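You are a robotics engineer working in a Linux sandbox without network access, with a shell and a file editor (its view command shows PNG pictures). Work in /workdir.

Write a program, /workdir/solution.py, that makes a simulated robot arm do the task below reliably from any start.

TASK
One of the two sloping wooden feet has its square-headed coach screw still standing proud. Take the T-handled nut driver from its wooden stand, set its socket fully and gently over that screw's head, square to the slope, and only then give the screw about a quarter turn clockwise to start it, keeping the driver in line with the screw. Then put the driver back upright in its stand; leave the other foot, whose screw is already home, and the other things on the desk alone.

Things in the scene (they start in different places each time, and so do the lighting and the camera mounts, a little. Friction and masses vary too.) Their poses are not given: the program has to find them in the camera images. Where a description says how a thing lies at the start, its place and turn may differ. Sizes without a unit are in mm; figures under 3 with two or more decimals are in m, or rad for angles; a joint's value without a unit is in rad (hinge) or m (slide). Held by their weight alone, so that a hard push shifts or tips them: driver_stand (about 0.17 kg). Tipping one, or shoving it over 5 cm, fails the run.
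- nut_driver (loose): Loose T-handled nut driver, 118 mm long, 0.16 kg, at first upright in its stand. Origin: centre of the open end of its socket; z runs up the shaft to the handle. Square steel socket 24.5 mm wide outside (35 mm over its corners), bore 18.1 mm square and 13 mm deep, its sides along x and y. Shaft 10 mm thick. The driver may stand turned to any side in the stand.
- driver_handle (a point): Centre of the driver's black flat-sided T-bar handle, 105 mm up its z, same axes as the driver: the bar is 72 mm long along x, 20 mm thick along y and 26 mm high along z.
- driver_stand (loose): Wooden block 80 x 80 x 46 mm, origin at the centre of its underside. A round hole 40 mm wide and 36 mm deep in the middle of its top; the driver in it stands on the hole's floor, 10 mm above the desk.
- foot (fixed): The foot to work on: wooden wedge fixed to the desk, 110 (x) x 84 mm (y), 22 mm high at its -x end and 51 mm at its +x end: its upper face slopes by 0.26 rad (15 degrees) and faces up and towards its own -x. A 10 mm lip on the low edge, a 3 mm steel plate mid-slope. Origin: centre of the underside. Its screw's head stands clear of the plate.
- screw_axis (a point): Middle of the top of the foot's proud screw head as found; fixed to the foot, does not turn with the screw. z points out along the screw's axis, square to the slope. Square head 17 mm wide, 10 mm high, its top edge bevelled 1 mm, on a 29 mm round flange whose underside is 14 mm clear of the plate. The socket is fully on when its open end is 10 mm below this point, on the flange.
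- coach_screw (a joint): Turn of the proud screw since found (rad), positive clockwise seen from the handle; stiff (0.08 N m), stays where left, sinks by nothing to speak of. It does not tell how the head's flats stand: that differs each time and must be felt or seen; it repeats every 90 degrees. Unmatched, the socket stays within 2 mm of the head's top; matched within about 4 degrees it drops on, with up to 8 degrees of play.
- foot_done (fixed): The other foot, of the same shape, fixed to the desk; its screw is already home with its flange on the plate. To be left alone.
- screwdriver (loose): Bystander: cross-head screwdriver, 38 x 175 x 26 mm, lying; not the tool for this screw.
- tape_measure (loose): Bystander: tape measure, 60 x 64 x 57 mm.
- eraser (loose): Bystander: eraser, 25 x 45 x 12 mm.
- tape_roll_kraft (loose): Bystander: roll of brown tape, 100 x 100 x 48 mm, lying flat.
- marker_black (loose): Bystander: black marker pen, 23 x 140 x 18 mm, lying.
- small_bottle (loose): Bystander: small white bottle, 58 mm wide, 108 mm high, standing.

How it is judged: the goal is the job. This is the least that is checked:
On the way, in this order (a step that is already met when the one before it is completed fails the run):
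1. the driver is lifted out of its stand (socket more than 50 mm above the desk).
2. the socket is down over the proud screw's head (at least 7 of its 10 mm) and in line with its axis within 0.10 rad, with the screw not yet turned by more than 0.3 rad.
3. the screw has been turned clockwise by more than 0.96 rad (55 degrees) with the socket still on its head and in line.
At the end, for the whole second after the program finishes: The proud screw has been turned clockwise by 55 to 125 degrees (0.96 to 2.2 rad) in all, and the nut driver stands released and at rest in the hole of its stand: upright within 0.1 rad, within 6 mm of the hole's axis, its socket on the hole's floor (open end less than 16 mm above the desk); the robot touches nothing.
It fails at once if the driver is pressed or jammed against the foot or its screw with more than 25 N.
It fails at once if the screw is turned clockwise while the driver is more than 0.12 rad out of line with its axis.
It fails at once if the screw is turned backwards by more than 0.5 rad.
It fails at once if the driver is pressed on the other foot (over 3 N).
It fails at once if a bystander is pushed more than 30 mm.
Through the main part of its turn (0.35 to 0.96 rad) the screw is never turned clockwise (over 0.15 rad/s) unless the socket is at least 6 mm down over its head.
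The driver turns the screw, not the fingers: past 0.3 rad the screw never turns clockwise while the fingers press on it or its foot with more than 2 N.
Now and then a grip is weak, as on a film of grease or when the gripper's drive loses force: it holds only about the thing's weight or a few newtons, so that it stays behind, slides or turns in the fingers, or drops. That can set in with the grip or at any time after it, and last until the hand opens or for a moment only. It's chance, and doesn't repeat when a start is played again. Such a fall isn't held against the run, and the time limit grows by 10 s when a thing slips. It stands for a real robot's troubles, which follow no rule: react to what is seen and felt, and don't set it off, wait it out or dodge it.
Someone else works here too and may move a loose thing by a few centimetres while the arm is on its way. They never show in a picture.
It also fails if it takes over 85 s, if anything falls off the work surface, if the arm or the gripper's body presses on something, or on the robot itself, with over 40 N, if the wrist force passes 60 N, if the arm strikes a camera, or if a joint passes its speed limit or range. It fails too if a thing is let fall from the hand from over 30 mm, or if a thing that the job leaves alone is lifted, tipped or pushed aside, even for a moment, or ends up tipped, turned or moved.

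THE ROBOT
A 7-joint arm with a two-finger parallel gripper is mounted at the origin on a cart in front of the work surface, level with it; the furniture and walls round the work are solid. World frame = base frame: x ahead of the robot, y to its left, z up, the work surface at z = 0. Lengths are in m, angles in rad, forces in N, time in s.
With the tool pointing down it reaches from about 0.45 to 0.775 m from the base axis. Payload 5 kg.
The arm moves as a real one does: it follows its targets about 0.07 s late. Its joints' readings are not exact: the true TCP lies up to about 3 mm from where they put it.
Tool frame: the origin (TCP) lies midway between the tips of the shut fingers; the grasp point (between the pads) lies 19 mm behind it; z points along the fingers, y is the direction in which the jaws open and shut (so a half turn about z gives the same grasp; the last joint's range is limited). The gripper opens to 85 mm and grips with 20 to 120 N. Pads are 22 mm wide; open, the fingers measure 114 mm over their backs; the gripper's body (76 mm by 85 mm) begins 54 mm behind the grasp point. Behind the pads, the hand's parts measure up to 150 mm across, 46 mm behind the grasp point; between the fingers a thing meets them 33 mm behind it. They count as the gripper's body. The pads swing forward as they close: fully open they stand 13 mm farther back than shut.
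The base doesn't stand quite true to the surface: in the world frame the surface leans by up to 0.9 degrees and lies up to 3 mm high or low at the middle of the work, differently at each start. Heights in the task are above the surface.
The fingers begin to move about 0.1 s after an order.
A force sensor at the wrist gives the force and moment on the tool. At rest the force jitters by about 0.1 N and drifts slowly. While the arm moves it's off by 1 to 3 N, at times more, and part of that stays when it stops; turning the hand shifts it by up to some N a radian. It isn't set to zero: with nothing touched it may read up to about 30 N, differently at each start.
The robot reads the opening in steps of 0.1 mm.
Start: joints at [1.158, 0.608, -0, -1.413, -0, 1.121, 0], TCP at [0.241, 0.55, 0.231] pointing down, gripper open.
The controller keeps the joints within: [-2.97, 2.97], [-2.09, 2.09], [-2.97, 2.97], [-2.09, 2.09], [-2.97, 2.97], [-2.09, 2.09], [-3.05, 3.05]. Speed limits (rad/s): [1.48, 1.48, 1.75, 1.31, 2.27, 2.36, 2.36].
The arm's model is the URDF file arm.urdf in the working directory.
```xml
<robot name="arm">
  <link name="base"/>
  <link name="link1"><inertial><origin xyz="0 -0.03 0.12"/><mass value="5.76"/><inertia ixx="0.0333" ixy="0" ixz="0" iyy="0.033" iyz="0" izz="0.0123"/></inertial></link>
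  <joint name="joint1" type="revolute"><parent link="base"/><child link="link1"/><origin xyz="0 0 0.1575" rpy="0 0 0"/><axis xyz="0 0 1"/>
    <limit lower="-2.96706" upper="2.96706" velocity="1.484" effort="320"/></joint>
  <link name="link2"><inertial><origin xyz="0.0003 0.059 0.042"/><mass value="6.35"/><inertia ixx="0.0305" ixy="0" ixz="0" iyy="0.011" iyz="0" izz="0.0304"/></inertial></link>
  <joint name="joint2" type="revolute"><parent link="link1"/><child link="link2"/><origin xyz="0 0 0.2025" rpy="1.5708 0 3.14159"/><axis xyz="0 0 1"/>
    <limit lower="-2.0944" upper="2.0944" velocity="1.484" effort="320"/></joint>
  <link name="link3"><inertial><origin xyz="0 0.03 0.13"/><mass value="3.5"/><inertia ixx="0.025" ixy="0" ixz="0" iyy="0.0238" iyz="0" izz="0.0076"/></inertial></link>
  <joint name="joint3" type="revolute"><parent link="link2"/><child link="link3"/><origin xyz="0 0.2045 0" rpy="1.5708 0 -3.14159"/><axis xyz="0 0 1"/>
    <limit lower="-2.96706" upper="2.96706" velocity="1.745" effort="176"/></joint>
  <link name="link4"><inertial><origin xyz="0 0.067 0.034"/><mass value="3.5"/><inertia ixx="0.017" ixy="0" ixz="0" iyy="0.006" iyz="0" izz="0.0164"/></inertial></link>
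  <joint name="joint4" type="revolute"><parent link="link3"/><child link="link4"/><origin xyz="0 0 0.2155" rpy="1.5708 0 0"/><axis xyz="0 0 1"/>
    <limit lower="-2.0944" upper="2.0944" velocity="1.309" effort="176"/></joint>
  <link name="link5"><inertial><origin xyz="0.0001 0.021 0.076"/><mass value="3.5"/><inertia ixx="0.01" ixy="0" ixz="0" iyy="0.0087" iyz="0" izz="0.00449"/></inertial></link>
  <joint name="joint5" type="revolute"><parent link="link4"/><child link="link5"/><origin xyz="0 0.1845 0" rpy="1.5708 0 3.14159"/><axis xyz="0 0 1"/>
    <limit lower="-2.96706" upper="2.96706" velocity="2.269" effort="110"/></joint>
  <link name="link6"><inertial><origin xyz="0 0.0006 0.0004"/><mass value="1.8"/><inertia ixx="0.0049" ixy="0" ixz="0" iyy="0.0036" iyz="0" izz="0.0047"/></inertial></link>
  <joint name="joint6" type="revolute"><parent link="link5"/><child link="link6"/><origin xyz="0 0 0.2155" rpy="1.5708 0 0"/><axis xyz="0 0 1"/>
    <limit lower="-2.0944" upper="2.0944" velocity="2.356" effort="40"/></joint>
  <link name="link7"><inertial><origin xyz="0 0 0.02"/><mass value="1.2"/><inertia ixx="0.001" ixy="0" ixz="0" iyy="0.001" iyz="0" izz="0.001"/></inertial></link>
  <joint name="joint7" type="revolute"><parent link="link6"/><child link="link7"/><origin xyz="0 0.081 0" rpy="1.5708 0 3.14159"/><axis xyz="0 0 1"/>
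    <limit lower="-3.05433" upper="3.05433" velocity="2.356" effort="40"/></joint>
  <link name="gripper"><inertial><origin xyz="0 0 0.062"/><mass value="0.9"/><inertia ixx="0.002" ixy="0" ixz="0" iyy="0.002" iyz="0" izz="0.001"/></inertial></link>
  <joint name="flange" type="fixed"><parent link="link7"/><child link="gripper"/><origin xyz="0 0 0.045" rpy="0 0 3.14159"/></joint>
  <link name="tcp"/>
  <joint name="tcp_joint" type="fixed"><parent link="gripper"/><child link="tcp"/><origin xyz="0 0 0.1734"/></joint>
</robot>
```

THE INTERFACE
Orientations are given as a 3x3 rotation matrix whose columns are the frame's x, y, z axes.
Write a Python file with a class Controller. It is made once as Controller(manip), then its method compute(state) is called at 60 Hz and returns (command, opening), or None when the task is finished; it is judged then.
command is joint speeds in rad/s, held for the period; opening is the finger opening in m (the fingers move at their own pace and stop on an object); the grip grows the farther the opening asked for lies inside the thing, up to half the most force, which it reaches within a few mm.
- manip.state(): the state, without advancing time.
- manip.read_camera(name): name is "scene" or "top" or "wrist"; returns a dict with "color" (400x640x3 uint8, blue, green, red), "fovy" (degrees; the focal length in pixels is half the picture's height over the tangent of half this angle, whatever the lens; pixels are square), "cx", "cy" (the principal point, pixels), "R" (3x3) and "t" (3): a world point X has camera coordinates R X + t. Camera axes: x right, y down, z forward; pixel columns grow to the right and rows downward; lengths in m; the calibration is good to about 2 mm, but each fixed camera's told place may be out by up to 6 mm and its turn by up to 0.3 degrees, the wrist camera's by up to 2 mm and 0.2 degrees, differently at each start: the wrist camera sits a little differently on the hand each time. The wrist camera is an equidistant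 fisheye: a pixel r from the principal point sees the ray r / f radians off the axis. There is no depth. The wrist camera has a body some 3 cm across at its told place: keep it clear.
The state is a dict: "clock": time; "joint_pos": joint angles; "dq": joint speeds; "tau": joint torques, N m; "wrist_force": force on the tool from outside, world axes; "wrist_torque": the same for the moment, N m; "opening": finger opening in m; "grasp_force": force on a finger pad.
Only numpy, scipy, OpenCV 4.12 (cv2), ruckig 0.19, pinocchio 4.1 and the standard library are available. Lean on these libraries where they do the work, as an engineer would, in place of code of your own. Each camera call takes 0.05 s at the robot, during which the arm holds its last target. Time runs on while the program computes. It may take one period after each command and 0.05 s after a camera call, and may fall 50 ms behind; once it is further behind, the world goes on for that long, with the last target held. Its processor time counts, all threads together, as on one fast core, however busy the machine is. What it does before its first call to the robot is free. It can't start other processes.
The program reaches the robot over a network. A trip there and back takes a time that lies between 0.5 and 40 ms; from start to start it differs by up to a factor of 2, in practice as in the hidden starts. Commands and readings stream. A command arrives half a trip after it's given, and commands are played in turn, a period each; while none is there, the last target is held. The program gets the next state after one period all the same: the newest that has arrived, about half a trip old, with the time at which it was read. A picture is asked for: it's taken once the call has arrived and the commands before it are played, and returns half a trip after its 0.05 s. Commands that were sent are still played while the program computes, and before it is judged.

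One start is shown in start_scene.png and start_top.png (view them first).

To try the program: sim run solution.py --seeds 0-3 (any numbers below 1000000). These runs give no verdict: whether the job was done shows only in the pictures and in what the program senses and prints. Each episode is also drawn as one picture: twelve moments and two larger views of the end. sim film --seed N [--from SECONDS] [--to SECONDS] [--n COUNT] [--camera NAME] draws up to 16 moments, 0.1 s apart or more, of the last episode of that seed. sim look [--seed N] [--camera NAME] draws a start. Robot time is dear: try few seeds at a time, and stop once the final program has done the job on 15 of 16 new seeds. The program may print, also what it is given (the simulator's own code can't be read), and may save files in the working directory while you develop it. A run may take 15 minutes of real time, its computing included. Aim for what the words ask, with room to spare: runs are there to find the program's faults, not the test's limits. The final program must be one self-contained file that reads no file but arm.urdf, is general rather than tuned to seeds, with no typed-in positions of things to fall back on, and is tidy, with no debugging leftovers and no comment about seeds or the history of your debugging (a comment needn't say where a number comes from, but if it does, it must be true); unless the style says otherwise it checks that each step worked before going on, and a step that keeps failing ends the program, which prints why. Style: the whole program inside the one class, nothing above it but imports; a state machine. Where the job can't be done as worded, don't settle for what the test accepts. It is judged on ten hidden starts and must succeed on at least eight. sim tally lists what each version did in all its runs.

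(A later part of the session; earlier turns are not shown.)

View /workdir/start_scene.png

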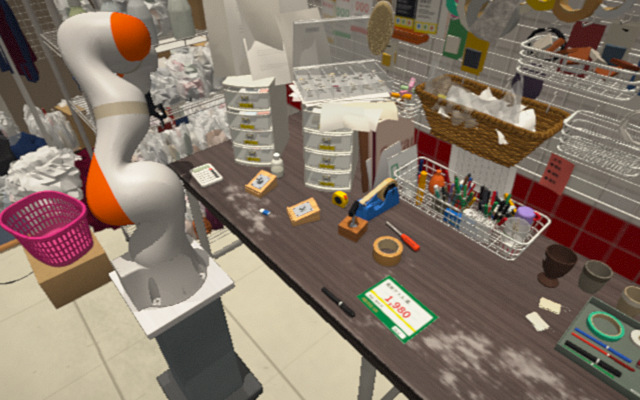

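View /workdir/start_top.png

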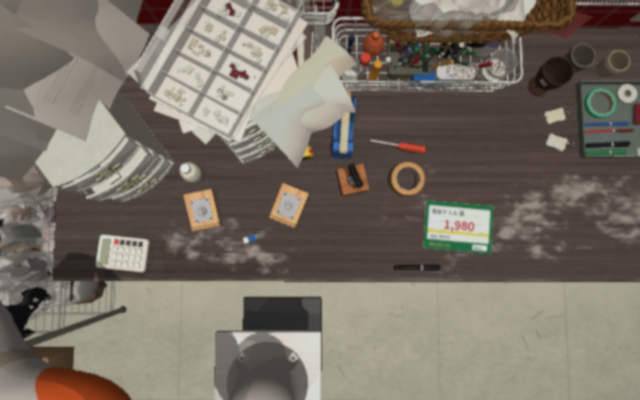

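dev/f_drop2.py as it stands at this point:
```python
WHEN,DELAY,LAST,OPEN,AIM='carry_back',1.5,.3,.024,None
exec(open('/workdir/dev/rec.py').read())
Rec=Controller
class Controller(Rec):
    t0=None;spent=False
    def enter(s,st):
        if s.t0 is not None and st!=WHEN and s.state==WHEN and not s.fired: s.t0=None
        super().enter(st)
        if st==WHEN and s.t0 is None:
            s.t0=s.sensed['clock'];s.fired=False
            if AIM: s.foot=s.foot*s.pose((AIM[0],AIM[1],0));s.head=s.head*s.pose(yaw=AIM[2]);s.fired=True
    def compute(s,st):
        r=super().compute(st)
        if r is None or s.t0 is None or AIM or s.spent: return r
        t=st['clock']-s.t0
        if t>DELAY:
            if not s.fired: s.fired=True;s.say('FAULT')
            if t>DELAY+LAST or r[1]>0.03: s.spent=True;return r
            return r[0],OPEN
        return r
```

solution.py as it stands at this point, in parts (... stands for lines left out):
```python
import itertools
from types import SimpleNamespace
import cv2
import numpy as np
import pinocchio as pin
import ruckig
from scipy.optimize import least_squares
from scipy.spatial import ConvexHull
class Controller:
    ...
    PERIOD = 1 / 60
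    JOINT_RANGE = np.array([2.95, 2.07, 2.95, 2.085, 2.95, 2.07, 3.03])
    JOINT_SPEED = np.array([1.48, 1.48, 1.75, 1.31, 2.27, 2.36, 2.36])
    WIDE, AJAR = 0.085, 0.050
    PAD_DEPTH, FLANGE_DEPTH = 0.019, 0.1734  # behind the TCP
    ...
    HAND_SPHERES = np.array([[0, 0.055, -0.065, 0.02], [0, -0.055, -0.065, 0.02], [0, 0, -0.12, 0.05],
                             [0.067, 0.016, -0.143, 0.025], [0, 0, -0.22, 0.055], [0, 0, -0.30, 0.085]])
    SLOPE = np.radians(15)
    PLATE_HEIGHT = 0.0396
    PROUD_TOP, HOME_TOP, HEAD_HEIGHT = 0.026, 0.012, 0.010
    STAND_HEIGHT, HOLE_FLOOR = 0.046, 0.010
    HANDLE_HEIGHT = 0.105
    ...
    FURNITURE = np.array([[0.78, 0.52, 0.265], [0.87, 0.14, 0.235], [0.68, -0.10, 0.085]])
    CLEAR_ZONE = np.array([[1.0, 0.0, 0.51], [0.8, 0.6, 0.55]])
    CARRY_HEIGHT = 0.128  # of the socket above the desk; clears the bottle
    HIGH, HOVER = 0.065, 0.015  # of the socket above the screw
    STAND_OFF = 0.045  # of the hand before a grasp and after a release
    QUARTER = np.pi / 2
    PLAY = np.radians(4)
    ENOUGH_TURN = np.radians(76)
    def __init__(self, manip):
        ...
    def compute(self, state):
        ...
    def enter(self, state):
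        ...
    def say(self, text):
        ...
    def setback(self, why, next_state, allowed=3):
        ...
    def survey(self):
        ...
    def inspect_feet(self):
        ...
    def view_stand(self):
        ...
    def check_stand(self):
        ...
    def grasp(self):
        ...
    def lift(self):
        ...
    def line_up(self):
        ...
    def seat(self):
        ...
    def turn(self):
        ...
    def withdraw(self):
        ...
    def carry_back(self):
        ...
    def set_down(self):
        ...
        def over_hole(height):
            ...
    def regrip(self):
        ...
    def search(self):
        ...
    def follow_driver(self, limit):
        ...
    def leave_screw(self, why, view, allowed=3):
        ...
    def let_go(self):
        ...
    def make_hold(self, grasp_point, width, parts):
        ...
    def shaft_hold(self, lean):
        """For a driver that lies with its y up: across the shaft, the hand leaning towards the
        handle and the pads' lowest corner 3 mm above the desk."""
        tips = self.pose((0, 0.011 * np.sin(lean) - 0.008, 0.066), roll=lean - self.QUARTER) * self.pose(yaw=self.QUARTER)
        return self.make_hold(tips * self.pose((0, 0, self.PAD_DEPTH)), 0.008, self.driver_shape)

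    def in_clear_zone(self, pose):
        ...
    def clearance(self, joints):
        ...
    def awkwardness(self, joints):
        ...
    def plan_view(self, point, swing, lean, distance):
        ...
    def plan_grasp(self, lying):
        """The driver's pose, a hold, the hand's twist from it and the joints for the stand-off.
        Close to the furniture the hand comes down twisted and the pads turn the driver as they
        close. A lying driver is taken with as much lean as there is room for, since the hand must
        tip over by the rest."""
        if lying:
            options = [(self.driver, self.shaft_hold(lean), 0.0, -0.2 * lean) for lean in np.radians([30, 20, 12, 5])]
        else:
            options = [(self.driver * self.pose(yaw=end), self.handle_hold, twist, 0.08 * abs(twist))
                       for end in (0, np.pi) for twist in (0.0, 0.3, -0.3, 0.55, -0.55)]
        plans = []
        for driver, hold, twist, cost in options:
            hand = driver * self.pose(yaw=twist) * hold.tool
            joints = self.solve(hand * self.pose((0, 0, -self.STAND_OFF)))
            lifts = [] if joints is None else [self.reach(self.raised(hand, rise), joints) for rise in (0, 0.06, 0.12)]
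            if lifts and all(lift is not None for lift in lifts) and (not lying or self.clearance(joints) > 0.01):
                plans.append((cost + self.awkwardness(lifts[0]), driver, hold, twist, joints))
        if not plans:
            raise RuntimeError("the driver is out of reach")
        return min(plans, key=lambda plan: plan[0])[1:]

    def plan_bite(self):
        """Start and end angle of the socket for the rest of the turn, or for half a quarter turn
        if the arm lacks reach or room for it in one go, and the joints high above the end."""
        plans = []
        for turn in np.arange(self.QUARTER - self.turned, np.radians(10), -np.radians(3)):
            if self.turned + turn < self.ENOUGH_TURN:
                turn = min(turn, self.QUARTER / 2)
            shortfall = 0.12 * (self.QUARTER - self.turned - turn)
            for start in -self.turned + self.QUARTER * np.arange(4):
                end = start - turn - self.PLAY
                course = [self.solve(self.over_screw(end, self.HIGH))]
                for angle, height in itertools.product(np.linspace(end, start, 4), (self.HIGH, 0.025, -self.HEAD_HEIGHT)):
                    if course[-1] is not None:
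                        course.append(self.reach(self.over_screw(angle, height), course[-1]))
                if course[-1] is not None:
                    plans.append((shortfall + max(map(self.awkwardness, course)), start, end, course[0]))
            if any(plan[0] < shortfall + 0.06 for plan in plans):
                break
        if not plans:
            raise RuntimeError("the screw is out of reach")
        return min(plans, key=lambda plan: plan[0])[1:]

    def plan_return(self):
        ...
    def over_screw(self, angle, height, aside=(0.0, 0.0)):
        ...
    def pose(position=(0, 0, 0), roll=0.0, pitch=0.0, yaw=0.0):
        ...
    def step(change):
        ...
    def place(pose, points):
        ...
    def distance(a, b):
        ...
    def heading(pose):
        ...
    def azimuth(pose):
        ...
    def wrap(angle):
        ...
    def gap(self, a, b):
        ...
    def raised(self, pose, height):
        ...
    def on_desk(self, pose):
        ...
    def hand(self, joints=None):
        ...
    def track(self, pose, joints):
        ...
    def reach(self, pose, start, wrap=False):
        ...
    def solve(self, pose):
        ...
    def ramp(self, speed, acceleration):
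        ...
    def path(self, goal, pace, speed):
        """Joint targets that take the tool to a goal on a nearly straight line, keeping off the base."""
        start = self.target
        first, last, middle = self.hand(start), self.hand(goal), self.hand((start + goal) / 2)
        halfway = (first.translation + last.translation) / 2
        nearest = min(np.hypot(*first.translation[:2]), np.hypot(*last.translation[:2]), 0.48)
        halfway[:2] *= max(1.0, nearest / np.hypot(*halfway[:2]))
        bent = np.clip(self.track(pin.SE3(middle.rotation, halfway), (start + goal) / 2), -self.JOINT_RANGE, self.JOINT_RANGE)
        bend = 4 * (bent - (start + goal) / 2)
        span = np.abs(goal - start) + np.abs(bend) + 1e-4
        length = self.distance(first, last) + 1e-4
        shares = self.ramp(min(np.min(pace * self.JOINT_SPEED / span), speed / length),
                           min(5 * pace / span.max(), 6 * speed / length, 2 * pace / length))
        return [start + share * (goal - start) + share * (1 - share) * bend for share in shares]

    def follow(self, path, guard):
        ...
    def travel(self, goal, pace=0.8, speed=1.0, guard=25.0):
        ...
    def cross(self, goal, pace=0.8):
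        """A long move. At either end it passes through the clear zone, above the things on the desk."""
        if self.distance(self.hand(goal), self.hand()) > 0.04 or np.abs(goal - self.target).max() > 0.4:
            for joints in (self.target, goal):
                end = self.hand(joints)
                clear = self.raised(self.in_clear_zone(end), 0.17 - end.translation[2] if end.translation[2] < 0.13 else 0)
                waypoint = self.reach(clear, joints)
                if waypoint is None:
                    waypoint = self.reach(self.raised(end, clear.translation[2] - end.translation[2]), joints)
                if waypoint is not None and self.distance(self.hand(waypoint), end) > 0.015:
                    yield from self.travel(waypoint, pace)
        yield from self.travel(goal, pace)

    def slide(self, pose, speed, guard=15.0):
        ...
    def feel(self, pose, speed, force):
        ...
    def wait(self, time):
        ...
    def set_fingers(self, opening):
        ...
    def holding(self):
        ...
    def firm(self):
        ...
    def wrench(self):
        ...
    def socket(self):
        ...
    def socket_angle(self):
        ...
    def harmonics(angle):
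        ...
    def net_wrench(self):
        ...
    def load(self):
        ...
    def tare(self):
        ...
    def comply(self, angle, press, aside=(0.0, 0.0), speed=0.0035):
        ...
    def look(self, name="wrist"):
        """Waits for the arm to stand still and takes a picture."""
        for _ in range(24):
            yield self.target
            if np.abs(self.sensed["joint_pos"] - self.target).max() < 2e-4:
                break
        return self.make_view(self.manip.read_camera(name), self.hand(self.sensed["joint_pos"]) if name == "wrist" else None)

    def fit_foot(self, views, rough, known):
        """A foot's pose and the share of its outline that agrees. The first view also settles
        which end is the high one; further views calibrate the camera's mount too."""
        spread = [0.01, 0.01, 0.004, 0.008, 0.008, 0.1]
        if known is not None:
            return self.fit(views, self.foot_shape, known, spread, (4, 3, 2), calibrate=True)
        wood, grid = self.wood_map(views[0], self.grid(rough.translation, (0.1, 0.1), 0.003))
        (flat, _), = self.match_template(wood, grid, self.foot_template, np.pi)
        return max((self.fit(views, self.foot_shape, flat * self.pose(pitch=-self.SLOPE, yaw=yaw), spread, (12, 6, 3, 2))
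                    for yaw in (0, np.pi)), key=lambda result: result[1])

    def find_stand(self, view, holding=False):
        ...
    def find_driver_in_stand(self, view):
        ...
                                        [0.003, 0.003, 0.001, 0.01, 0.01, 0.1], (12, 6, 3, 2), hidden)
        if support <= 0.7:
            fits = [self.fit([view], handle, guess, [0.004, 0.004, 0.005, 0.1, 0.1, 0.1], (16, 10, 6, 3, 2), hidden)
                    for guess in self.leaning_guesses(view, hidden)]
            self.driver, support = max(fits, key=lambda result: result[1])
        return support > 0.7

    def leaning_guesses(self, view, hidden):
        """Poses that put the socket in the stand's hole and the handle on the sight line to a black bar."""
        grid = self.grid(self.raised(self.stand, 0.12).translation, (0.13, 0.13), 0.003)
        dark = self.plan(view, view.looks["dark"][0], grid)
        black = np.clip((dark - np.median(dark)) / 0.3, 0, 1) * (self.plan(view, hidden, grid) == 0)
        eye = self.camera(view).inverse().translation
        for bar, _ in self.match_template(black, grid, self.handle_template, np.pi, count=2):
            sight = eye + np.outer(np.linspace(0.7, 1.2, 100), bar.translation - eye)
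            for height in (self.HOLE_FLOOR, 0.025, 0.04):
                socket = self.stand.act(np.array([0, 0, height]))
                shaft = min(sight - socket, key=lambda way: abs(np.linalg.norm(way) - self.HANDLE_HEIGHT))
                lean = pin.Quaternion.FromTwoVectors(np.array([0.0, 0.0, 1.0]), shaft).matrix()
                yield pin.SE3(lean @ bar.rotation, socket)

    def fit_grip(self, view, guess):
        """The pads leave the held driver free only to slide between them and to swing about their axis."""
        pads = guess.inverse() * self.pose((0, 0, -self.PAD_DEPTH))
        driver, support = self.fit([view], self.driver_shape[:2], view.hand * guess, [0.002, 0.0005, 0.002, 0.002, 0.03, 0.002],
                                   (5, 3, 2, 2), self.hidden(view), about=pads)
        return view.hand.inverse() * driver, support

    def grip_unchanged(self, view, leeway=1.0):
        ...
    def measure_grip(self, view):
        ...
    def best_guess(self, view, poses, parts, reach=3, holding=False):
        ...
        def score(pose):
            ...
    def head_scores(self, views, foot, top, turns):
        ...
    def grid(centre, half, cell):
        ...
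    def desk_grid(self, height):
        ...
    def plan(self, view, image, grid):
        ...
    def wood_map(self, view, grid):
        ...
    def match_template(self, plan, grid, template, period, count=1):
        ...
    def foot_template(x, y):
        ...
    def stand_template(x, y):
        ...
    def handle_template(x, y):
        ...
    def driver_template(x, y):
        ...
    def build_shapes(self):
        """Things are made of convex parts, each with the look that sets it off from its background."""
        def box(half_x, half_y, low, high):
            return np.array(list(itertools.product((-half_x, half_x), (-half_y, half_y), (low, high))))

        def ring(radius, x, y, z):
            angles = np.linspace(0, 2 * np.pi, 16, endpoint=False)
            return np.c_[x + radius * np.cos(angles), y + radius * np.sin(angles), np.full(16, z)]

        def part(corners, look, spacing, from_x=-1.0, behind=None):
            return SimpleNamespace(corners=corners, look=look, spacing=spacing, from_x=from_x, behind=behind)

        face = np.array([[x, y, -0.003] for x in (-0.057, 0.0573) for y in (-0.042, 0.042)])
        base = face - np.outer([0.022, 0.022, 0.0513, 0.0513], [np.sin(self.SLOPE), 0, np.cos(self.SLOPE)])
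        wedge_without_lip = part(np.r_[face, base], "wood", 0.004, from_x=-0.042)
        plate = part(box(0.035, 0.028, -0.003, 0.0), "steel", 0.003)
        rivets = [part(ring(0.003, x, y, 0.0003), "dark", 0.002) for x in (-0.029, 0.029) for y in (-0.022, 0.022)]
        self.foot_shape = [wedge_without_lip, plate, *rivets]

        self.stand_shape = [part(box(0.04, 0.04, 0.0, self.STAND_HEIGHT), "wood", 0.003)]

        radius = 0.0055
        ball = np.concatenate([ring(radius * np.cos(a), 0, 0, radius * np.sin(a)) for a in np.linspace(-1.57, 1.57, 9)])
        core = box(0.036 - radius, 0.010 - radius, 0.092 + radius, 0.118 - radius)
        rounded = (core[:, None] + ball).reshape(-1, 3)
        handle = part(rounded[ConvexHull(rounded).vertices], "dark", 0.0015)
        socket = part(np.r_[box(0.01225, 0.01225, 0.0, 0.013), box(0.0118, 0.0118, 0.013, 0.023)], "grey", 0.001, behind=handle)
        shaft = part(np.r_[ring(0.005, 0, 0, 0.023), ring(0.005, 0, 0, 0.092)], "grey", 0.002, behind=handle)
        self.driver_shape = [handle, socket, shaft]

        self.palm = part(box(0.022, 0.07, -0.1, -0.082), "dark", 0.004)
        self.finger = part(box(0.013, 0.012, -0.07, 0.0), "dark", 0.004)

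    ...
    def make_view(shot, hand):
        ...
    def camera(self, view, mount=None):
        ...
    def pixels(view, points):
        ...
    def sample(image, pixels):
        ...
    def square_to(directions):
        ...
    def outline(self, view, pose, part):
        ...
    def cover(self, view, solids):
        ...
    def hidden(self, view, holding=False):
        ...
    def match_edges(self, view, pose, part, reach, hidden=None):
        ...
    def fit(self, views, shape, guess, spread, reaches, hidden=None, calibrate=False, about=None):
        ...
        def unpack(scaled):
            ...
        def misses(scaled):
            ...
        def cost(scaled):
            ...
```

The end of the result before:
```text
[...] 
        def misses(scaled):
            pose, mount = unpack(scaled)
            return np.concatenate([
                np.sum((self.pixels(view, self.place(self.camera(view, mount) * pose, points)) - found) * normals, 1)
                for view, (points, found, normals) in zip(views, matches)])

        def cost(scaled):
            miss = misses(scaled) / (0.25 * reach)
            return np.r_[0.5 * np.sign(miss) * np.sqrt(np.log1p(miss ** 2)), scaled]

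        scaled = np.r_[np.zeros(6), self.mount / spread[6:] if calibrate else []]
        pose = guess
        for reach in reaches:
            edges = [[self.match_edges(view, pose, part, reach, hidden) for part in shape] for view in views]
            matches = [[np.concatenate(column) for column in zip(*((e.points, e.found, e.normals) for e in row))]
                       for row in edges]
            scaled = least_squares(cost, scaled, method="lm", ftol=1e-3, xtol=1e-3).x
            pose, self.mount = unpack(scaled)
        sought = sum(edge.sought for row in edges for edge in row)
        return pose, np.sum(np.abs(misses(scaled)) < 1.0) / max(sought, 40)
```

```bash
cd /workdir && python3 - <<'E'
s=open('solution.py').read()
def r(a,b):
    global s
    assert s.count(a)==1,a
    s=s.replace(a,b)
r('''        tips = self.pose((0, 0.011 * np.sin(lean) - 0.008, 0.066), roll=lean - self.QUARTER) * self.pose(yaw=self.QUARTER)
        return self.make_hold(tips * self.pose((0, 0, self.PAD_DEPTH)), 0.008, self.driver_shape)
''','''        tips = self.pose((0, 0.011 * np.sin(lean) - 0.008, 0.066), roll=lean - self.QUARTER)
        return self.make_hold(tips * self.pose((0, 0, self.PAD_DEPTH), yaw=self.QUARTER), 0.008, self.driver_shape)
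''')
r('''                for angle, height in itertools.product(np.linspace(end, start, 4), (self.HIGH, 0.025, -self.HEAD_HEIGHT)):
''','''                for angle, height in itertools.product(np.linspace(end, start, 4), heights):
''')
r('''        plans = []
        for turn in np.arange(self.QUARTER - self.turned''','''        plans, heights = [], (self.HIGH, 0.025, -self.HEAD_HEIGHT)
        for turn in np.arange(self.QUARTER - self.turned''')
r('''        bent = np.clip(self.track(pin.SE3(middle.rotation, halfway), (start + goal) / 2), -self.JOINT_RANGE, self.JOINT_RANGE)
        bend = 4 * (bent - (start + goal) / 2)
''','''        bent = self.track(pin.SE3(middle.rotation, halfway), (start + goal) / 2)
        bend = 4 * (np.clip(bent, -self.JOINT_RANGE, self.JOINT_RANGE) - (start + goal) / 2)
''')
r('''                clear = self.raised(self.in_clear_zone(end), 0.17 - end.translation[2] if end.translation[2] < 0.13 else 0)
                waypoint = self.reach(clear, joints)
                if waypoint is None:
                    waypoint = self.reach(self.raised(end, clear.translation[2] - end.translation[2]), joints)
''','''                rise = 0.17 - end.translation[2] if end.translation[2] < 0.13 else 0.0
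                waypoint = self.reach(self.raised(self.in_clear_zone(end), rise), joints)
                if waypoint is None:
                    waypoint = self.reach(self.raised(end, rise), joints)
''')
r('''        return self.make_view(self.manip.read_camera(name), self.hand(self.sensed["joint_pos"]) if name == "wrist" else None)
''','''        hand = self.hand(self.sensed["joint_pos"]) if name == "wrist" else None
        return self.make_view(self.manip.read_camera(name), hand)
''')
r('''        return max((self.fit(views, self.foot_shape, flat * self.pose(pitch=-self.SLOPE, yaw=yaw), spread, (12, 6, 3, 2))
                    for yaw in (0, np.pi)), key=lambda result: result[1])
''','''        guesses = [flat * self.pose(pitch=-self.SLOPE, yaw=yaw) for yaw in (0, np.pi)]
        return max((self.fit(views, self.foot_shape, guess, spread, (12, 6, 3, 2)) for guess in guesses),
                   key=lambda result: result[1])
''')
r('''        driver, support = self.fit([view], self.driver_shape[:2], view.hand * guess, [0.002, 0.0005, 0.002, 0.002, 0.03, 0.002],
                                   (5, 3, 2, 2), self.hidden(view), about=pads)
''','''        spread = [0.002, 0.0005, 0.002, 0.002, 0.03, 0.002]
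        driver, support = self.fit([view], self.driver_shape[:2], view.hand * guess, spread, (5, 3, 2, 2),
                                   self.hidden(view), about=pads)
''')
r('''        socket = part(np.r_[box(0.01225, 0.01225, 0.0, 0.013), box(0.0118, 0.0118, 0.013, 0.023)], "grey", 0.001, behind=handle)
''','''        socket = part(np.r_[box(0.01225, 0.01225, 0.0, 0.013), box(0.0118, 0.0118, 0.013, 0.023)], "grey", 0.001,
                      behind=handle)
''')
open('solution.py','w').write(s)
E
awk 'length>120{print FNR": "length}' solution.py; grep -n "def leaning_guesses" -A20 solution.py; python3 -m pyflakes solution.py 2>&1|head; cat dev/rec.py | head -60
```

```bash
cd /workdir && sim run solution.py --seeds 14,133,144,4 2>&1 | cut -c1-220
```

```text
804:    def leaning_guesses(self, view, hidden):
805-        """Poses that put the socket in the stand's hole and the handle on the sight line to a black bar."""
806-        grid = self.grid(self.raised(self.stand, 0.12).translation, (0.13, 0.13), 0.003)
807-        dark = self.plan(view, view.looks["dark"][0], grid)
808-        black = np.clip((dark - np.median(dark)) / 0.3, 0, 1) * (self.plan(view, hidden, grid) == 0)
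809-        eye = self.camera(view).inverse().translation
810-        for bar, _ in self.match_template(black, grid, self.handle_template, np.pi, count=2):
811-            sight = eye + np.outer(np.linspace(0.7, 1.2, 100), bar.translation - eye)
812-            for height in (self.HOLE_FLOOR, 0.025, 0.04):
813-                socket = self.stand.act(np.array([0, 0, height]))
814-                shaft = min(sight - socket, key=lambda way: abs(np.linalg.norm(way) - self.HANDLE_HEIGHT))
815-                lean = pin.Quaternion.FromTwoVectors(np.array([0.0, 0.0, 1.0]), shaft).matrix()
816-                yield pin.SE3(lean @ bar.rotation, socket)
817-
818-    def fit_grip(self, view, guess):
819-        """The pads leave the held driver free only to slide between them and to swing about their axis."""
820-        pads = guess.inverse() * self.pose((0, 0, -self.PAD_DEPTH))
821-        spread = [0.002, 0.0005, 0.002, 0.002, 0.03, 0.002]
822-        driver, support = self.fit([view], self.driver_shape[:2], view.hand * guess, spread, (5, 3, 2, 2),
823-                                   self.hidden(view), about=pads)
824-        return view.hand.inverse() * driver, support
import pickle, numpy as np
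_ns={};exec(compile(open('/workdir/solution.py').read(),'solution.py','exec'),_ns)
class Controller(_ns['Controller']):
    def __init__(s,m):
        s.shots=[];s.log=[];s.notes=[];s.trace=[];super().__init__(m)
    def make_view(s,shot,hand):
        P=lambda a:None if getattr(s,a,None) is None else getattr(s,a).homogeneous
        s.shots.append(dict(shot,hand=None if hand is None else hand.homogeneous,state=s.state,sensed=s.sensed,mount=s.mount.copy(),**{a:P(a) for a in('foot','head','stand','driver','grip')}))
        return super().make_view(shot,hand)
    def load(s):
        l=super().load();k=s.socket();s.trace.append((s.sensed['clock'],*l,*s.offset,*k.translation,s.heading(k),s.sensed['opening'],s.sensed['grasp_force']));return l
    def measure_grip(s,v):
        super().measure_grip(v);T=s.hold.tool*s.grip;s.say(f"  grip {(T.translation*1e3).round(1)} {np.degrees(_ns['pin'].log3(T.rotation)).round(1)}")
    def say(s,t): s.notes.append((s.sensed['clock'],t));super().say(t)
    def compute(s,st):
        if not s.log: s.id=int(abs(st['wrist_force'][0])*1000);print('id',s.id)
        try: r=super().compute(st)
        except Exception:
            import traceback;print(traceback.format_exc());r=None
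        s.log.append((st,s.target.copy(),s.state))
        if r is None or len(s.log)%600==0 and s.log[-1][0]['clock']>70: pickle.dump((s.shots,s.log,s.notes,getattr(s,'trace',[])),open(f'/workdir/d/run_{s.id}.pkl','wb'))
        return r
```

```text
seed 14: ran (42.35 s, 0.34 s of it while the program computed)
  peaks (forces smoothed over 0.04 s; joint_speed as a share of its limit): {'wrist_N': 4.14, 'joint_speed': 0.78}
  printed:
      0.0 s  -> inspect_feet
      5.7 s  proud screw at [ 0.502 -0.301  0.067]
      5.7 s  -> view_stand
      7.2 s  -> check_stand
      7.3 s  -> grasp
     11.7 s  -> lift
     13.3 s  -> line_up
     20.7 s  -> seat
     24.7 s  socket on, 9.9 mm deep
     24.7 s  -> turn
     28.5 s  turned 90 degrees against 0.08 N m
     28.5 s  -> withdraw
     30.4 s  -> carry_back
     33.2 s  -> set_down
     40.9 s  -> check_stand
     40.9 s  screw turned by 90 degrees, driver upright in its stand
     40.9 s  -> done
seed 133: ran (43.0 s, 0.34 s of it while the program computed)
  peaks (forces smoothed over 0.04 s; joint_speed as a share of its limit): {'wrist_N': 4.17, 'joint_speed': 0.79}
  printed:
      0.0 s  -> inspect_feet
      5.8 s  proud screw at [ 0.499 -0.317  0.067]
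      5.8 s  -> view_stand
      7.2 s  -> check_stand
      7.3 s  -> grasp
     12.0 s  -> lift
     13.6 s  -> line_up
     20.8 s  -> seat
     25.5 s  socket on, 11.1 mm deep
     25.5 s  -> turn
     29.3 s  turned 90 degrees against 0.09 N m
     29.3 s  -> withdraw
     31.3 s  -> carry_back
     33.7 s  -> set_down
     41.5 s  -> check_stand
     41.5 s  screw turned by 90 degrees, driver upright in its stand
     41.5 s  -> done
seed 144: ran (43.35 s, 0.28 s of it while the program computed)
  peaks (forces smoothed over 0.04 s; joint_speed as a share of its limit): {'wrist_N': 4.27, 'joint_speed': 0.78}
  printed:
      0.0 s  -> inspect_feet
      5.8 s  proud screw at [ 0.482 -0.324  0.067]
      5.8 s  -> view_stand
      7.3 s  -> check_stand
      7.4 s  -> grasp
     11.9 s  -> lift
     13.5 s  -> line_up
     21.5 s  -> seat
     25.3 s  socket on, 9.5 mm deep
     25.3 s  -> turn
     29.2 s  turned 90 degrees against 0.10 N m
     29.2 s  -> withdraw
     31.0 s  -> carry_back
     34.3 s  -> set_down
     41.9 s  -> check_stand
     41.9 s  screw turned by 90 degrees, driver upright in its stand
     41.9 s  -> done
seed 4: ran (39.92 s, 0.31 s of it while the program computed)
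  peaks (forces smoothed over 0.04 s; joint_speed as a share of its limit): {'wrist_N': 6.19, 'joint_speed': 0.79}
  printed:
      0.0 s  -> inspect_feet
      4.1 s  proud screw at [0.522 0.225 0.068]
      4.1 s  -> view_stand
      5.6 s  -> check_stand
      5.6 s  -> grasp
      9.7 s  -> lift
     11.2 s  -> line_up
     18.4 s  -> seat
     22.7 s  socket on, 11.0 mm deep
     22.7 s  -> turn
     26.6 s  turned 90 degrees against 0.08 N m
     26.6 s  -> withdraw
     28.5 s  -> carry_back
     30.6 s  -> set_down
     38.4 s  -> check_stand
     38.5 s  screw turned by 90 degrees, driver upright in its stand
     38.5 s  -> done
seed 4 drawn, picture: /workdir/pics/film_115_4.png
seed 14 drawn, picture: /workdir/pics/film_115_14.png
seed 133 drawn, picture: /workdir/pics/film_115_133.png
seed 144 drawn, picture: /workdir/pics/film_115_144.png
4 run
```

```bash
cd /workdir && sim run dev/f_drop2.py --seeds 17 2>&1 | cut -c1-200
```

View /workdir/pics/film_115_14.png

```text
seed 17: ran (65.77 s, 0.68 s of it while the program computed)
  peaks (forces smoothed over 0.04 s; joint_speed as a share of its limit): {'wrist_N': 5.49, 'joint_speed': 0.79}
  printed:
    id 17012
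      0.0 s  -> inspect_feet
      4.3 s  proud screw at [0.514 0.2   0.071]
      4.3 s  -> view_stand
      5.9 s  -> check_stand
      6.0 s  -> grasp
      8.8 s  -> lift
     10.4 s    grip [-0.4  0.1 -1.2] [-0.   0.1 -0. ]
     10.4 s  -> line_up
     17.0 s  -> seat
     21.6 s  socket on, 10.9 mm deep
     21.6 s  -> turn
     25.4 s  turned 90 degrees against 0.08 N m
     25.4 s  -> withdraw
     27.4 s  -> carry_back
     28.9 s  FAULT
     29.4 s  the driver fell
     29.4 s  -> search
     34.8 s  -> grasp
     37.5 s  the driver has been moved
     37.5 s  -> search
     43.8 s  -> grasp
     46.5 s  the driver has been moved
     46.5 s  -> search
     52.7 s  -> grasp
     55.4 s  the driver has been moved
     55.4 s  -> search
     61.6 s  -> grasp
     64.3 s  giving up: the driver has been moved
     64.3 s  -> failed
seed 17 drawn, picture: /workdir/pics/film_116_17.png
1 run
```

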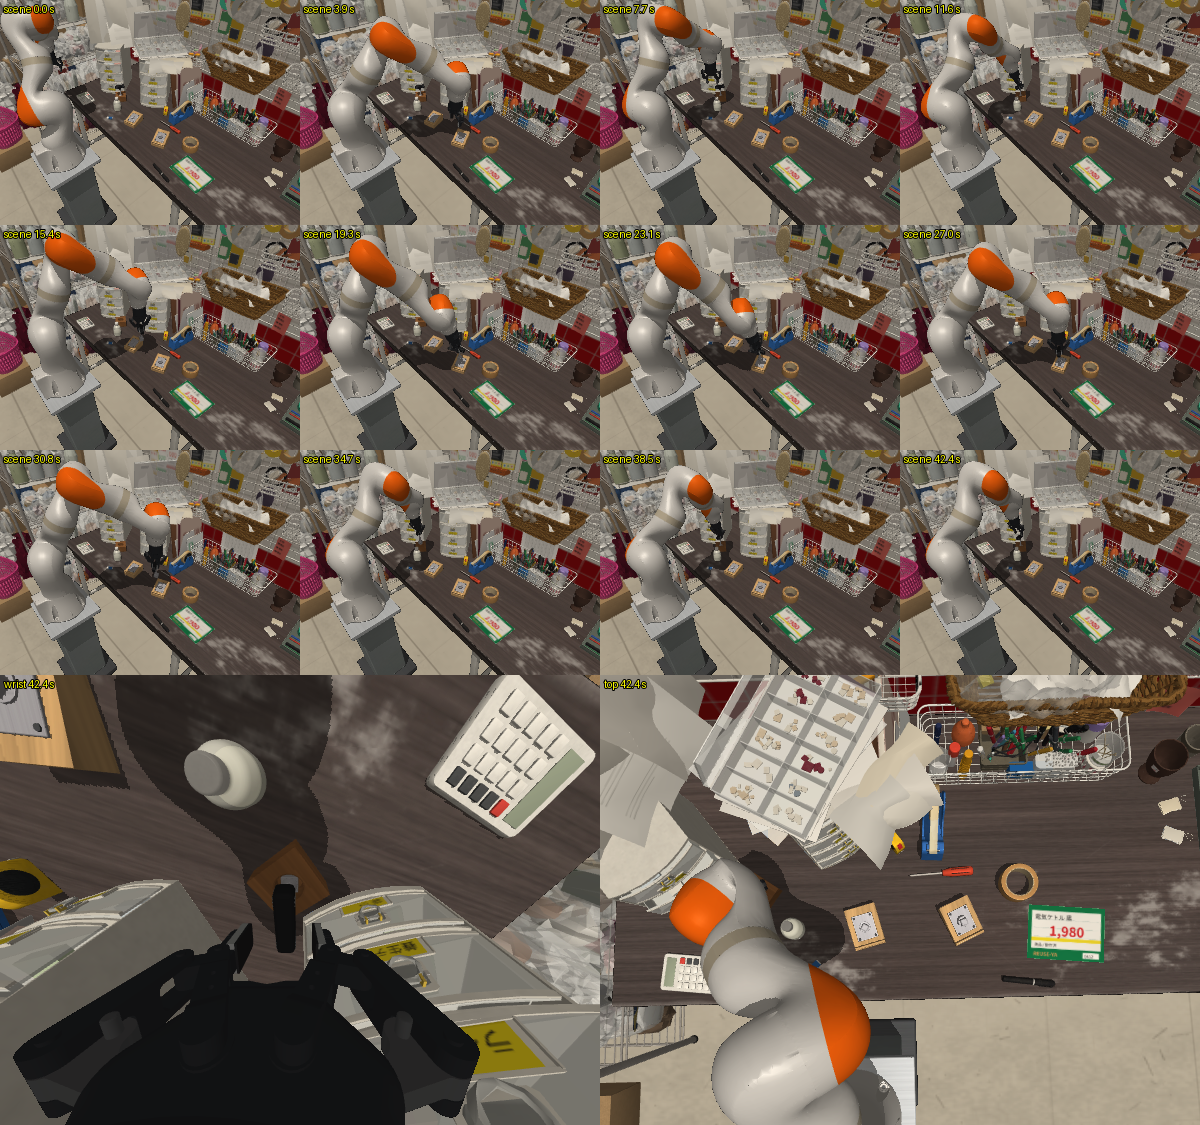

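```bash
cd /workdir && cat dev/off.py; cat dev/t16.py; cat > dev/t17.py <<'E'
import pickle,cv2,numpy as np,sys
sys.path.insert(0,'dev')
shots,log,notes,tr=pickle.load(open('d/run_17012.pkl','rb'))
for i,s in enumerate(shots): print(i,s['state'],round(s['sensed']['clock'],1),None if s['driver'] is None else s['driver'][:3,3].round(4))
E
python3 dev/t17.py
```

View /workdir/pics/film_116_17.png

```text
import pickle,glob,numpy as np,cv2,pinocchio as pin,sys
from types import SimpleNamespace
np.set_printoptions(suppress=True,linewidth=200,precision=3)
_ns={};exec(compile(open('solution.py').read(),'solution.py','exec'),_ns);C=_ns['Controller']
def grid(ims,n):
    ims=ims+[ims[0]*0]*(-len(ims)%n);return np.vstack([np.hstack(ims[i:i+n]) for i in range(0,len(ims),n)])
def restore(c):
    k=C(None);k.sensed=c['sensed'];k.mount=c['mount'];k.target=c['sensed']['joint_pos']
    for a in('foot','head','stand','driver','grip'): setattr(k,a,None if c[a] is None else pin.SE3(c[a]))
    v=k.make_view(c,None if c['hand'] is None else pin.SE3(c['hand']));v.color=c['color'];return k,v
def over(k,v,items,box=(230,110,370,260),z=4,mask=None):
    im=v.color.copy()
    if mask is not None: im[...,0]=np.where(mask>0,160,im[...,0])
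    im=cv2.resize(im[box[1]:box[3],box[0]:box[2]],None,fx=z,fy=z,interpolation=cv2.INTER_CUBIC)
    for pose,parts in items:
        for p in parts:
            for a in k.outline(v,pose,p)[1]: cv2.circle(im,tuple(((a-box[:2]+.5)*z-.5).round().astype(int)),1,(0,255,0),-1)
    return im
exec(open('dev/off.py').read());import time
S,L,N,T=pickle.load(open(f'd/run_17012.pkl','rb'));c=[c for c in S if c['state']=='check_stand'][-1];k,v=restore(c);print(k.find_stand(v));t=time.time()
f=k.fit
def g(*a,**b): r=f(*a,**b);print(r[1]);return r
k.fit=g;print(k.find_driver_in_stand(v),(k.stand.inverse()*k.driver),time.time()-t)
cv2.imwrite('d/a.png',over(k,v,[(k.driver,k.driver_shape)],(120,0,440,260),3))
k=C(None);P=k.pose;k.grip=k.hold.tool.inverse();k.target=np.array([0,.5,0,-1.7,0,.9,2.5])
for p,yaw in(((.465,0),0),((.47,0),0),((.5,-.05),.3),((.535,.26),-.6),((.535,.26),.6),((.48,.19),.4),((.5,-.3),.5),((.47,-.28),-.5)):
  row=[]
  for h in range(0,90,15):
    k.foot=P((*p,.037),yaw=yaw,pitch=-k.SLOPE);k.head=P((0,0,.026),yaw=np.radians(h));k.turned=0
    try:
        a,b,q=k.plan_bite();row.append((round(np.degrees(a-b)),round(q[6],1),round(q[2],1),round(1e3*min(k.clearance(k.track(k.over_screw(x,-.01),q)) for x in np.linspace(a,b,9)))))
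    except RuntimeError: row.append(None)
  print(p,yaw,*[str(r).replace('np.float64','') for r in row])
0 survey 0.0 None
1 inspect_feet 1.6 None
2 inspect_feet 3.0 None
3 inspect_feet 4.3 None
4 check_stand 6.0 None
5 grasp 7.0 [ 0.3683 -0.3535  0.01  ]
6 grasp 8.2 [ 0.3683 -0.3533  0.0097]
7 lift 9.4 [ 0.3685 -0.3535  0.0095]
8 lift 10.4 [ 0.3685 -0.3535  0.0095]
9 line_up 14.8 [ 0.3685 -0.3535  0.0095]
10 line_up 15.8 [ 0.3685 -0.3535  0.0095]
11 seat 21.6 [ 0.3685 -0.3535  0.0095]
12 withdraw 26.0 [ 0.3685 -0.3535  0.0095]
13 withdraw 27.4 [ 0.3685 -0.3535  0.0095]
14 carry_back 29.4 [ 0.3685 -0.3535  0.0095]
15 search 31.9 [ 0.3685 -0.3535  0.0095]
16 search 34.8 [ 0.3685 -0.3535  0.0095]
17 grasp 37.5 [ 0.3883 -0.3853  0.0121]
18 search 40.9 [ 0.3883 -0.3853  0.0121]
19 search 43.8 [ 0.3883 -0.3853  0.0121]
20 grasp 46.5 [ 0.3883 -0.3852  0.012 ]
21 search 49.9 [ 0.3883 -0.3852  0.012 ]
22 search 52.7 [ 0.3883 -0.3852  0.012 ]
23 grasp 55.4 [ 0.3884 -0.3853  0.012 ]
24 search 58.8 [ 0.3884 -0.3853  0.012 ]
25 search 61.6 [ 0.3884 -0.3853  0.012 ]
26 grasp 64.3 [ 0.3883 -0.3853  0.0121]
```

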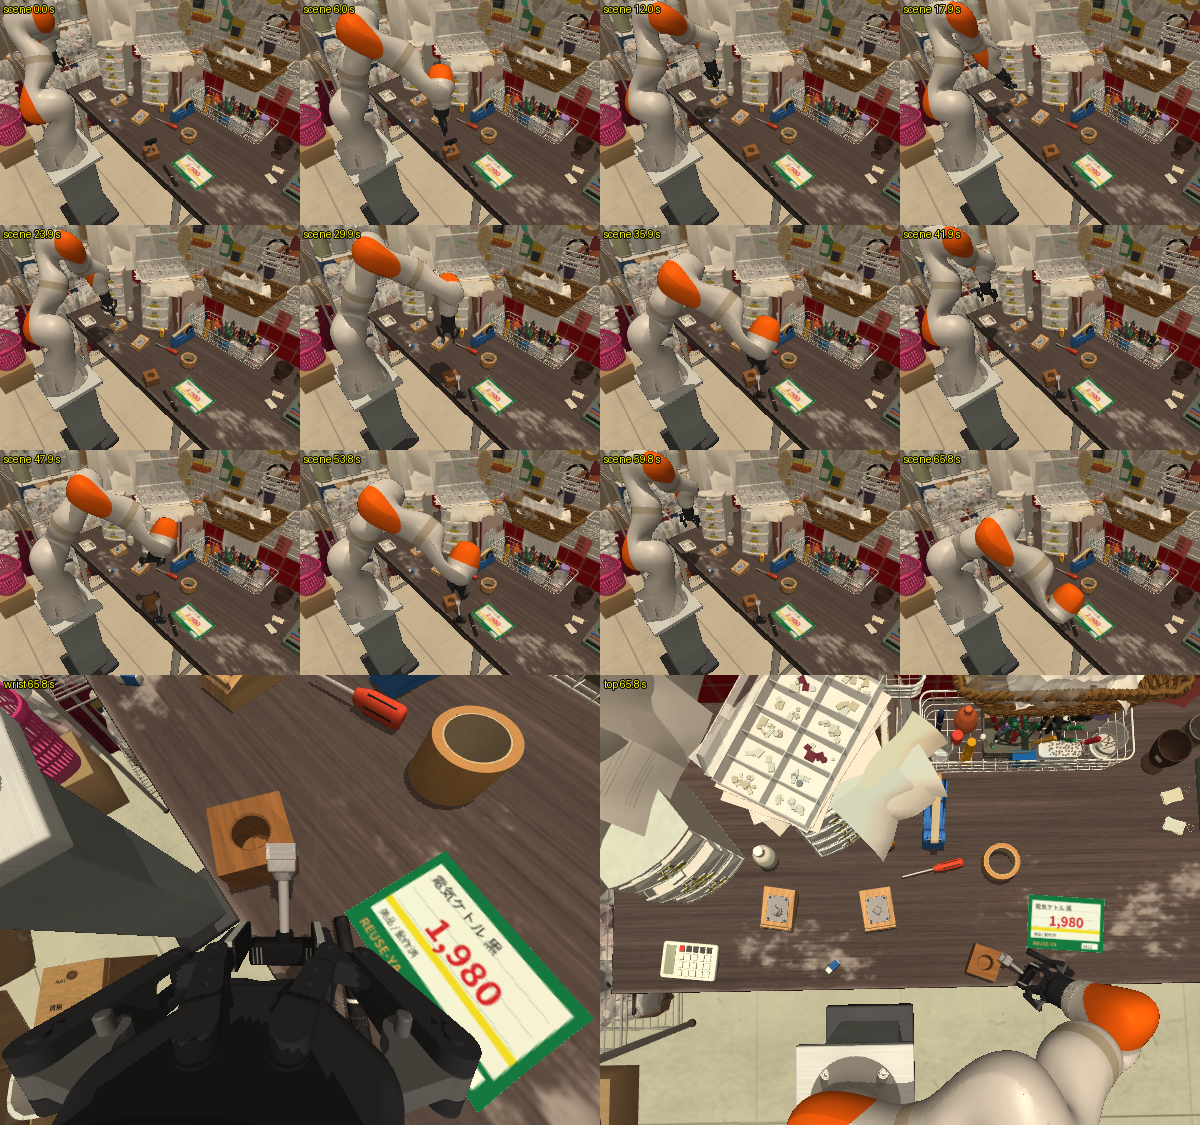

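```bash
cd /workdir && sim run solution.py --seeds 200-207 2>&1 | grep -v 'printed\|drawn\|-> [a-ce-z]' | cut -c1-200
```

```text
seed 200: ran (42.05 s, 0.71 s of it while the program computed)
  peaks (forces smoothed over 0.04 s; joint_speed as a share of its limit): {'wrist_N': 4.31, 'joint_speed': 0.77}
      4.2 s  proud screw at [0.502 0.233 0.066]
     23.2 s  socket on, 10.5 mm deep
     27.1 s  turned 90 degrees against 0.08 N m
     40.5 s  screw turned by 90 degrees, driver upright in its stand
     40.5 s  -> done
seed 201: ran (40.84 s, 0.37 s of it while the program computed)
  peaks (forces smoothed over 0.04 s; joint_speed as a share of its limit): {'wrist_N': 7.67, 'joint_speed': 0.78}
      5.8 s  proud screw at [ 0.504 -0.301  0.062]
     23.3 s  socket on, 10.3 mm deep
     27.2 s  turned 90 degrees against 0.08 N m
     39.4 s  screw turned by 90 degrees, driver upright in its stand
     39.4 s  -> done
seed 202: ran (60.12 s, 0.55 s of it while the program computed)
  peaks (forces smoothed over 0.04 s; joint_speed as a share of its limit): {'wrist_N': 7.88, 'joint_speed': 0.78}
      5.8 s  proud screw at [ 0.482 -0.306  0.064]
     17.7 s  the driver slipped
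     42.7 s  socket on, 10.3 mm deep
     46.6 s  turned 90 degrees against 0.10 N m
     58.7 s  screw turned by 90 degrees, driver upright in its stand
     58.7 s  -> done
seed 203: ran (35.89 s, 0.32 s of it while the program computed)
  peaks (forces smoothed over 0.04 s; joint_speed as a share of its limit): {'wrist_N': 6.78, 'joint_speed': 0.79}
      7.2 s  proud screw at [ 0.483 -0.276  0.068]
     13.1 s  the fingers touched something on the way down
     20.3 s  the fingers touched something on the way down
     27.5 s  the fingers touched something on the way down
     34.6 s  giving up: the fingers touched something on the way down
seed 204: ran (40.57 s, 0.62 s of it while the program computed)
  peaks (forces smoothed over 0.04 s; joint_speed as a share of its limit): {'wrist_N': 5.7, 'joint_speed': 0.78}
      5.8 s  proud screw at [ 0.464 -0.317  0.067]
     23.2 s  socket on, 11.2 mm deep
     27.1 s  turned 90 degrees against 0.10 N m
     39.0 s  screw turned by 90 degrees, driver upright in its stand
     39.0 s  -> done
seed 205: ran (53.88 s, 0.78 s of it while the program computed)
  peaks (forces smoothed over 0.04 s; joint_speed as a share of its limit): {'wrist_N': 4.63, 'joint_speed': 0.76}
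      5.4 s  proud screw at [ 0.487 -0.009  0.066]
     23.8 s  socket on, 10.7 mm deep
     26.4 s  turned 45 degrees against 0.07 N m
     37.4 s  socket on, 10.5 mm deep
     39.9 s  turned 90 degrees against 0.08 N m
     52.5 s  screw turned by 90 degrees, driver upright in its stand
     52.5 s  -> done
seed 206: ran (40.23 s, 0.68 s of it while the program computed)
  peaks (forces smoothed over 0.04 s; joint_speed as a share of its limit): {'wrist_N': 5.68, 'joint_speed': 0.79}
      7.2 s  proud screw at [ 0.516 -0.323  0.064]
     23.8 s  socket on, 9.7 mm deep
     27.6 s  turned 90 degrees against 0.08 N m
     38.8 s  screw turned by 90 degrees, driver upright in its stand
     38.8 s  -> done
seed 207: ran (40.91 s, 0.72 s of it while the program computed)
  peaks (forces smoothed over 0.04 s; joint_speed as a share of its limit): {'wrist_N': 5.83, 'joint_speed': 0.79}
      4.6 s  proud screw at [ 0.504 -0.011  0.069]
     23.1 s  socket on, 10.5 mm deep
     27.0 s  turned 90 degrees against 0.10 N m
     39.4 s  screw turned by 90 degrees, driver upright in its stand
     39.4 s  -> done
8 run
```

```bash
cd /workdir && ls -t pics | head -9; sim film --seed 203 --from 11 --to 14 --n 12 --camera wrist
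```

```text
film_124_207.png
film_124_206.png
film_124_205.png
film_124_204.png
film_124_203.png
film_124_202.png
film_124_201.png
film_124_200.png
film_116_17.png
picture: /workdir/pics/part_2_203.png
```

View /workdir/pics/film_124_203.png

View /workdir/pics/part_2_203.png

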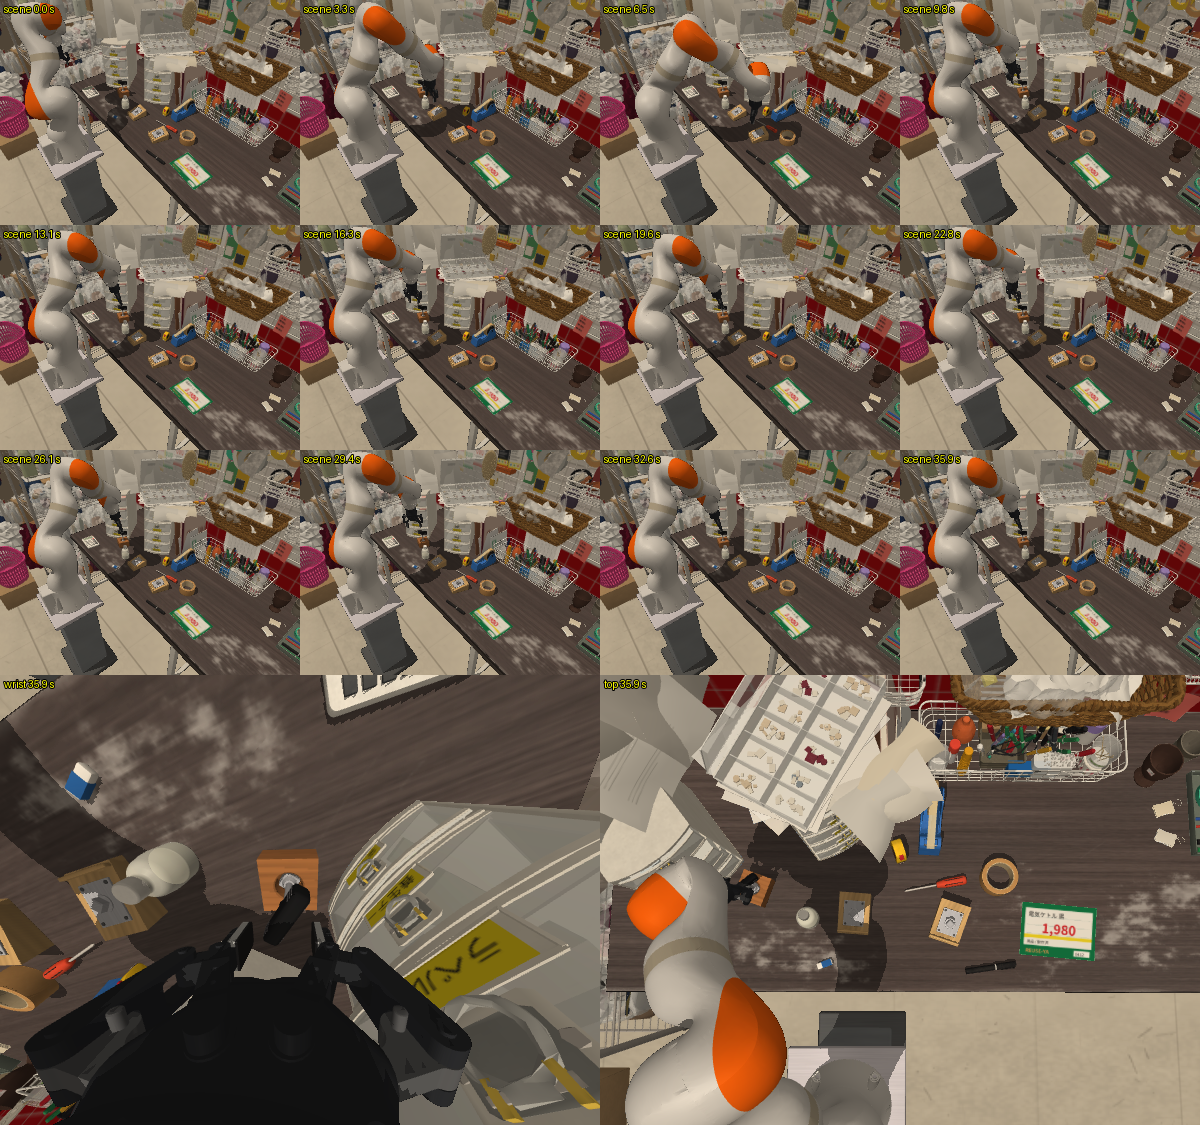

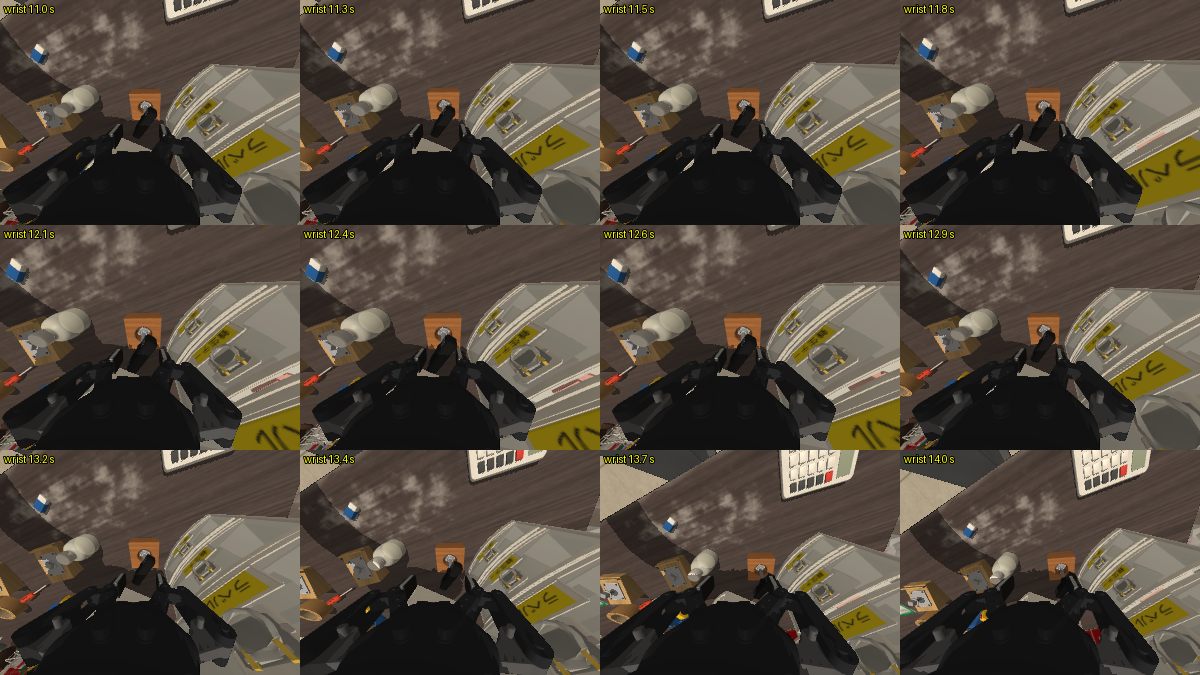

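```bash
cd /workdir && sim run dev/rec.py --seeds 203 2>&1 | grep -v 'drawn' | cut -c1-200
```

```text
seed 203: ran (35.86 s, 0.25 s of it while the program computed)
  peaks (forces smoothed over 0.04 s; joint_speed as a share of its limit): {'wrist_N': 6.61, 'joint_speed': 0.79}
  printed:
    id 8859
      0.0 s  -> inspect_feet
      7.1 s  proud screw at [ 0.483 -0.276  0.068]
      7.1 s  -> view_stand
      8.6 s  -> check_stand
      8.7 s  -> grasp
     13.0 s  the fingers touched something on the way down
     13.0 s  -> view_stand
     15.5 s  -> check_stand
     15.5 s  -> grasp
     20.2 s  the fingers touched something on the way down
     20.2 s  -> view_stand
     22.7 s  -> check_stand
     22.7 s  -> grasp
     27.3 s  the fingers touched something on the way down
     27.3 s  -> view_stand
     29.8 s  -> check_stand
     29.9 s  -> grasp
     34.6 s  giving up: the fingers touched something on the way down
     34.6 s  -> failed
1 run
```

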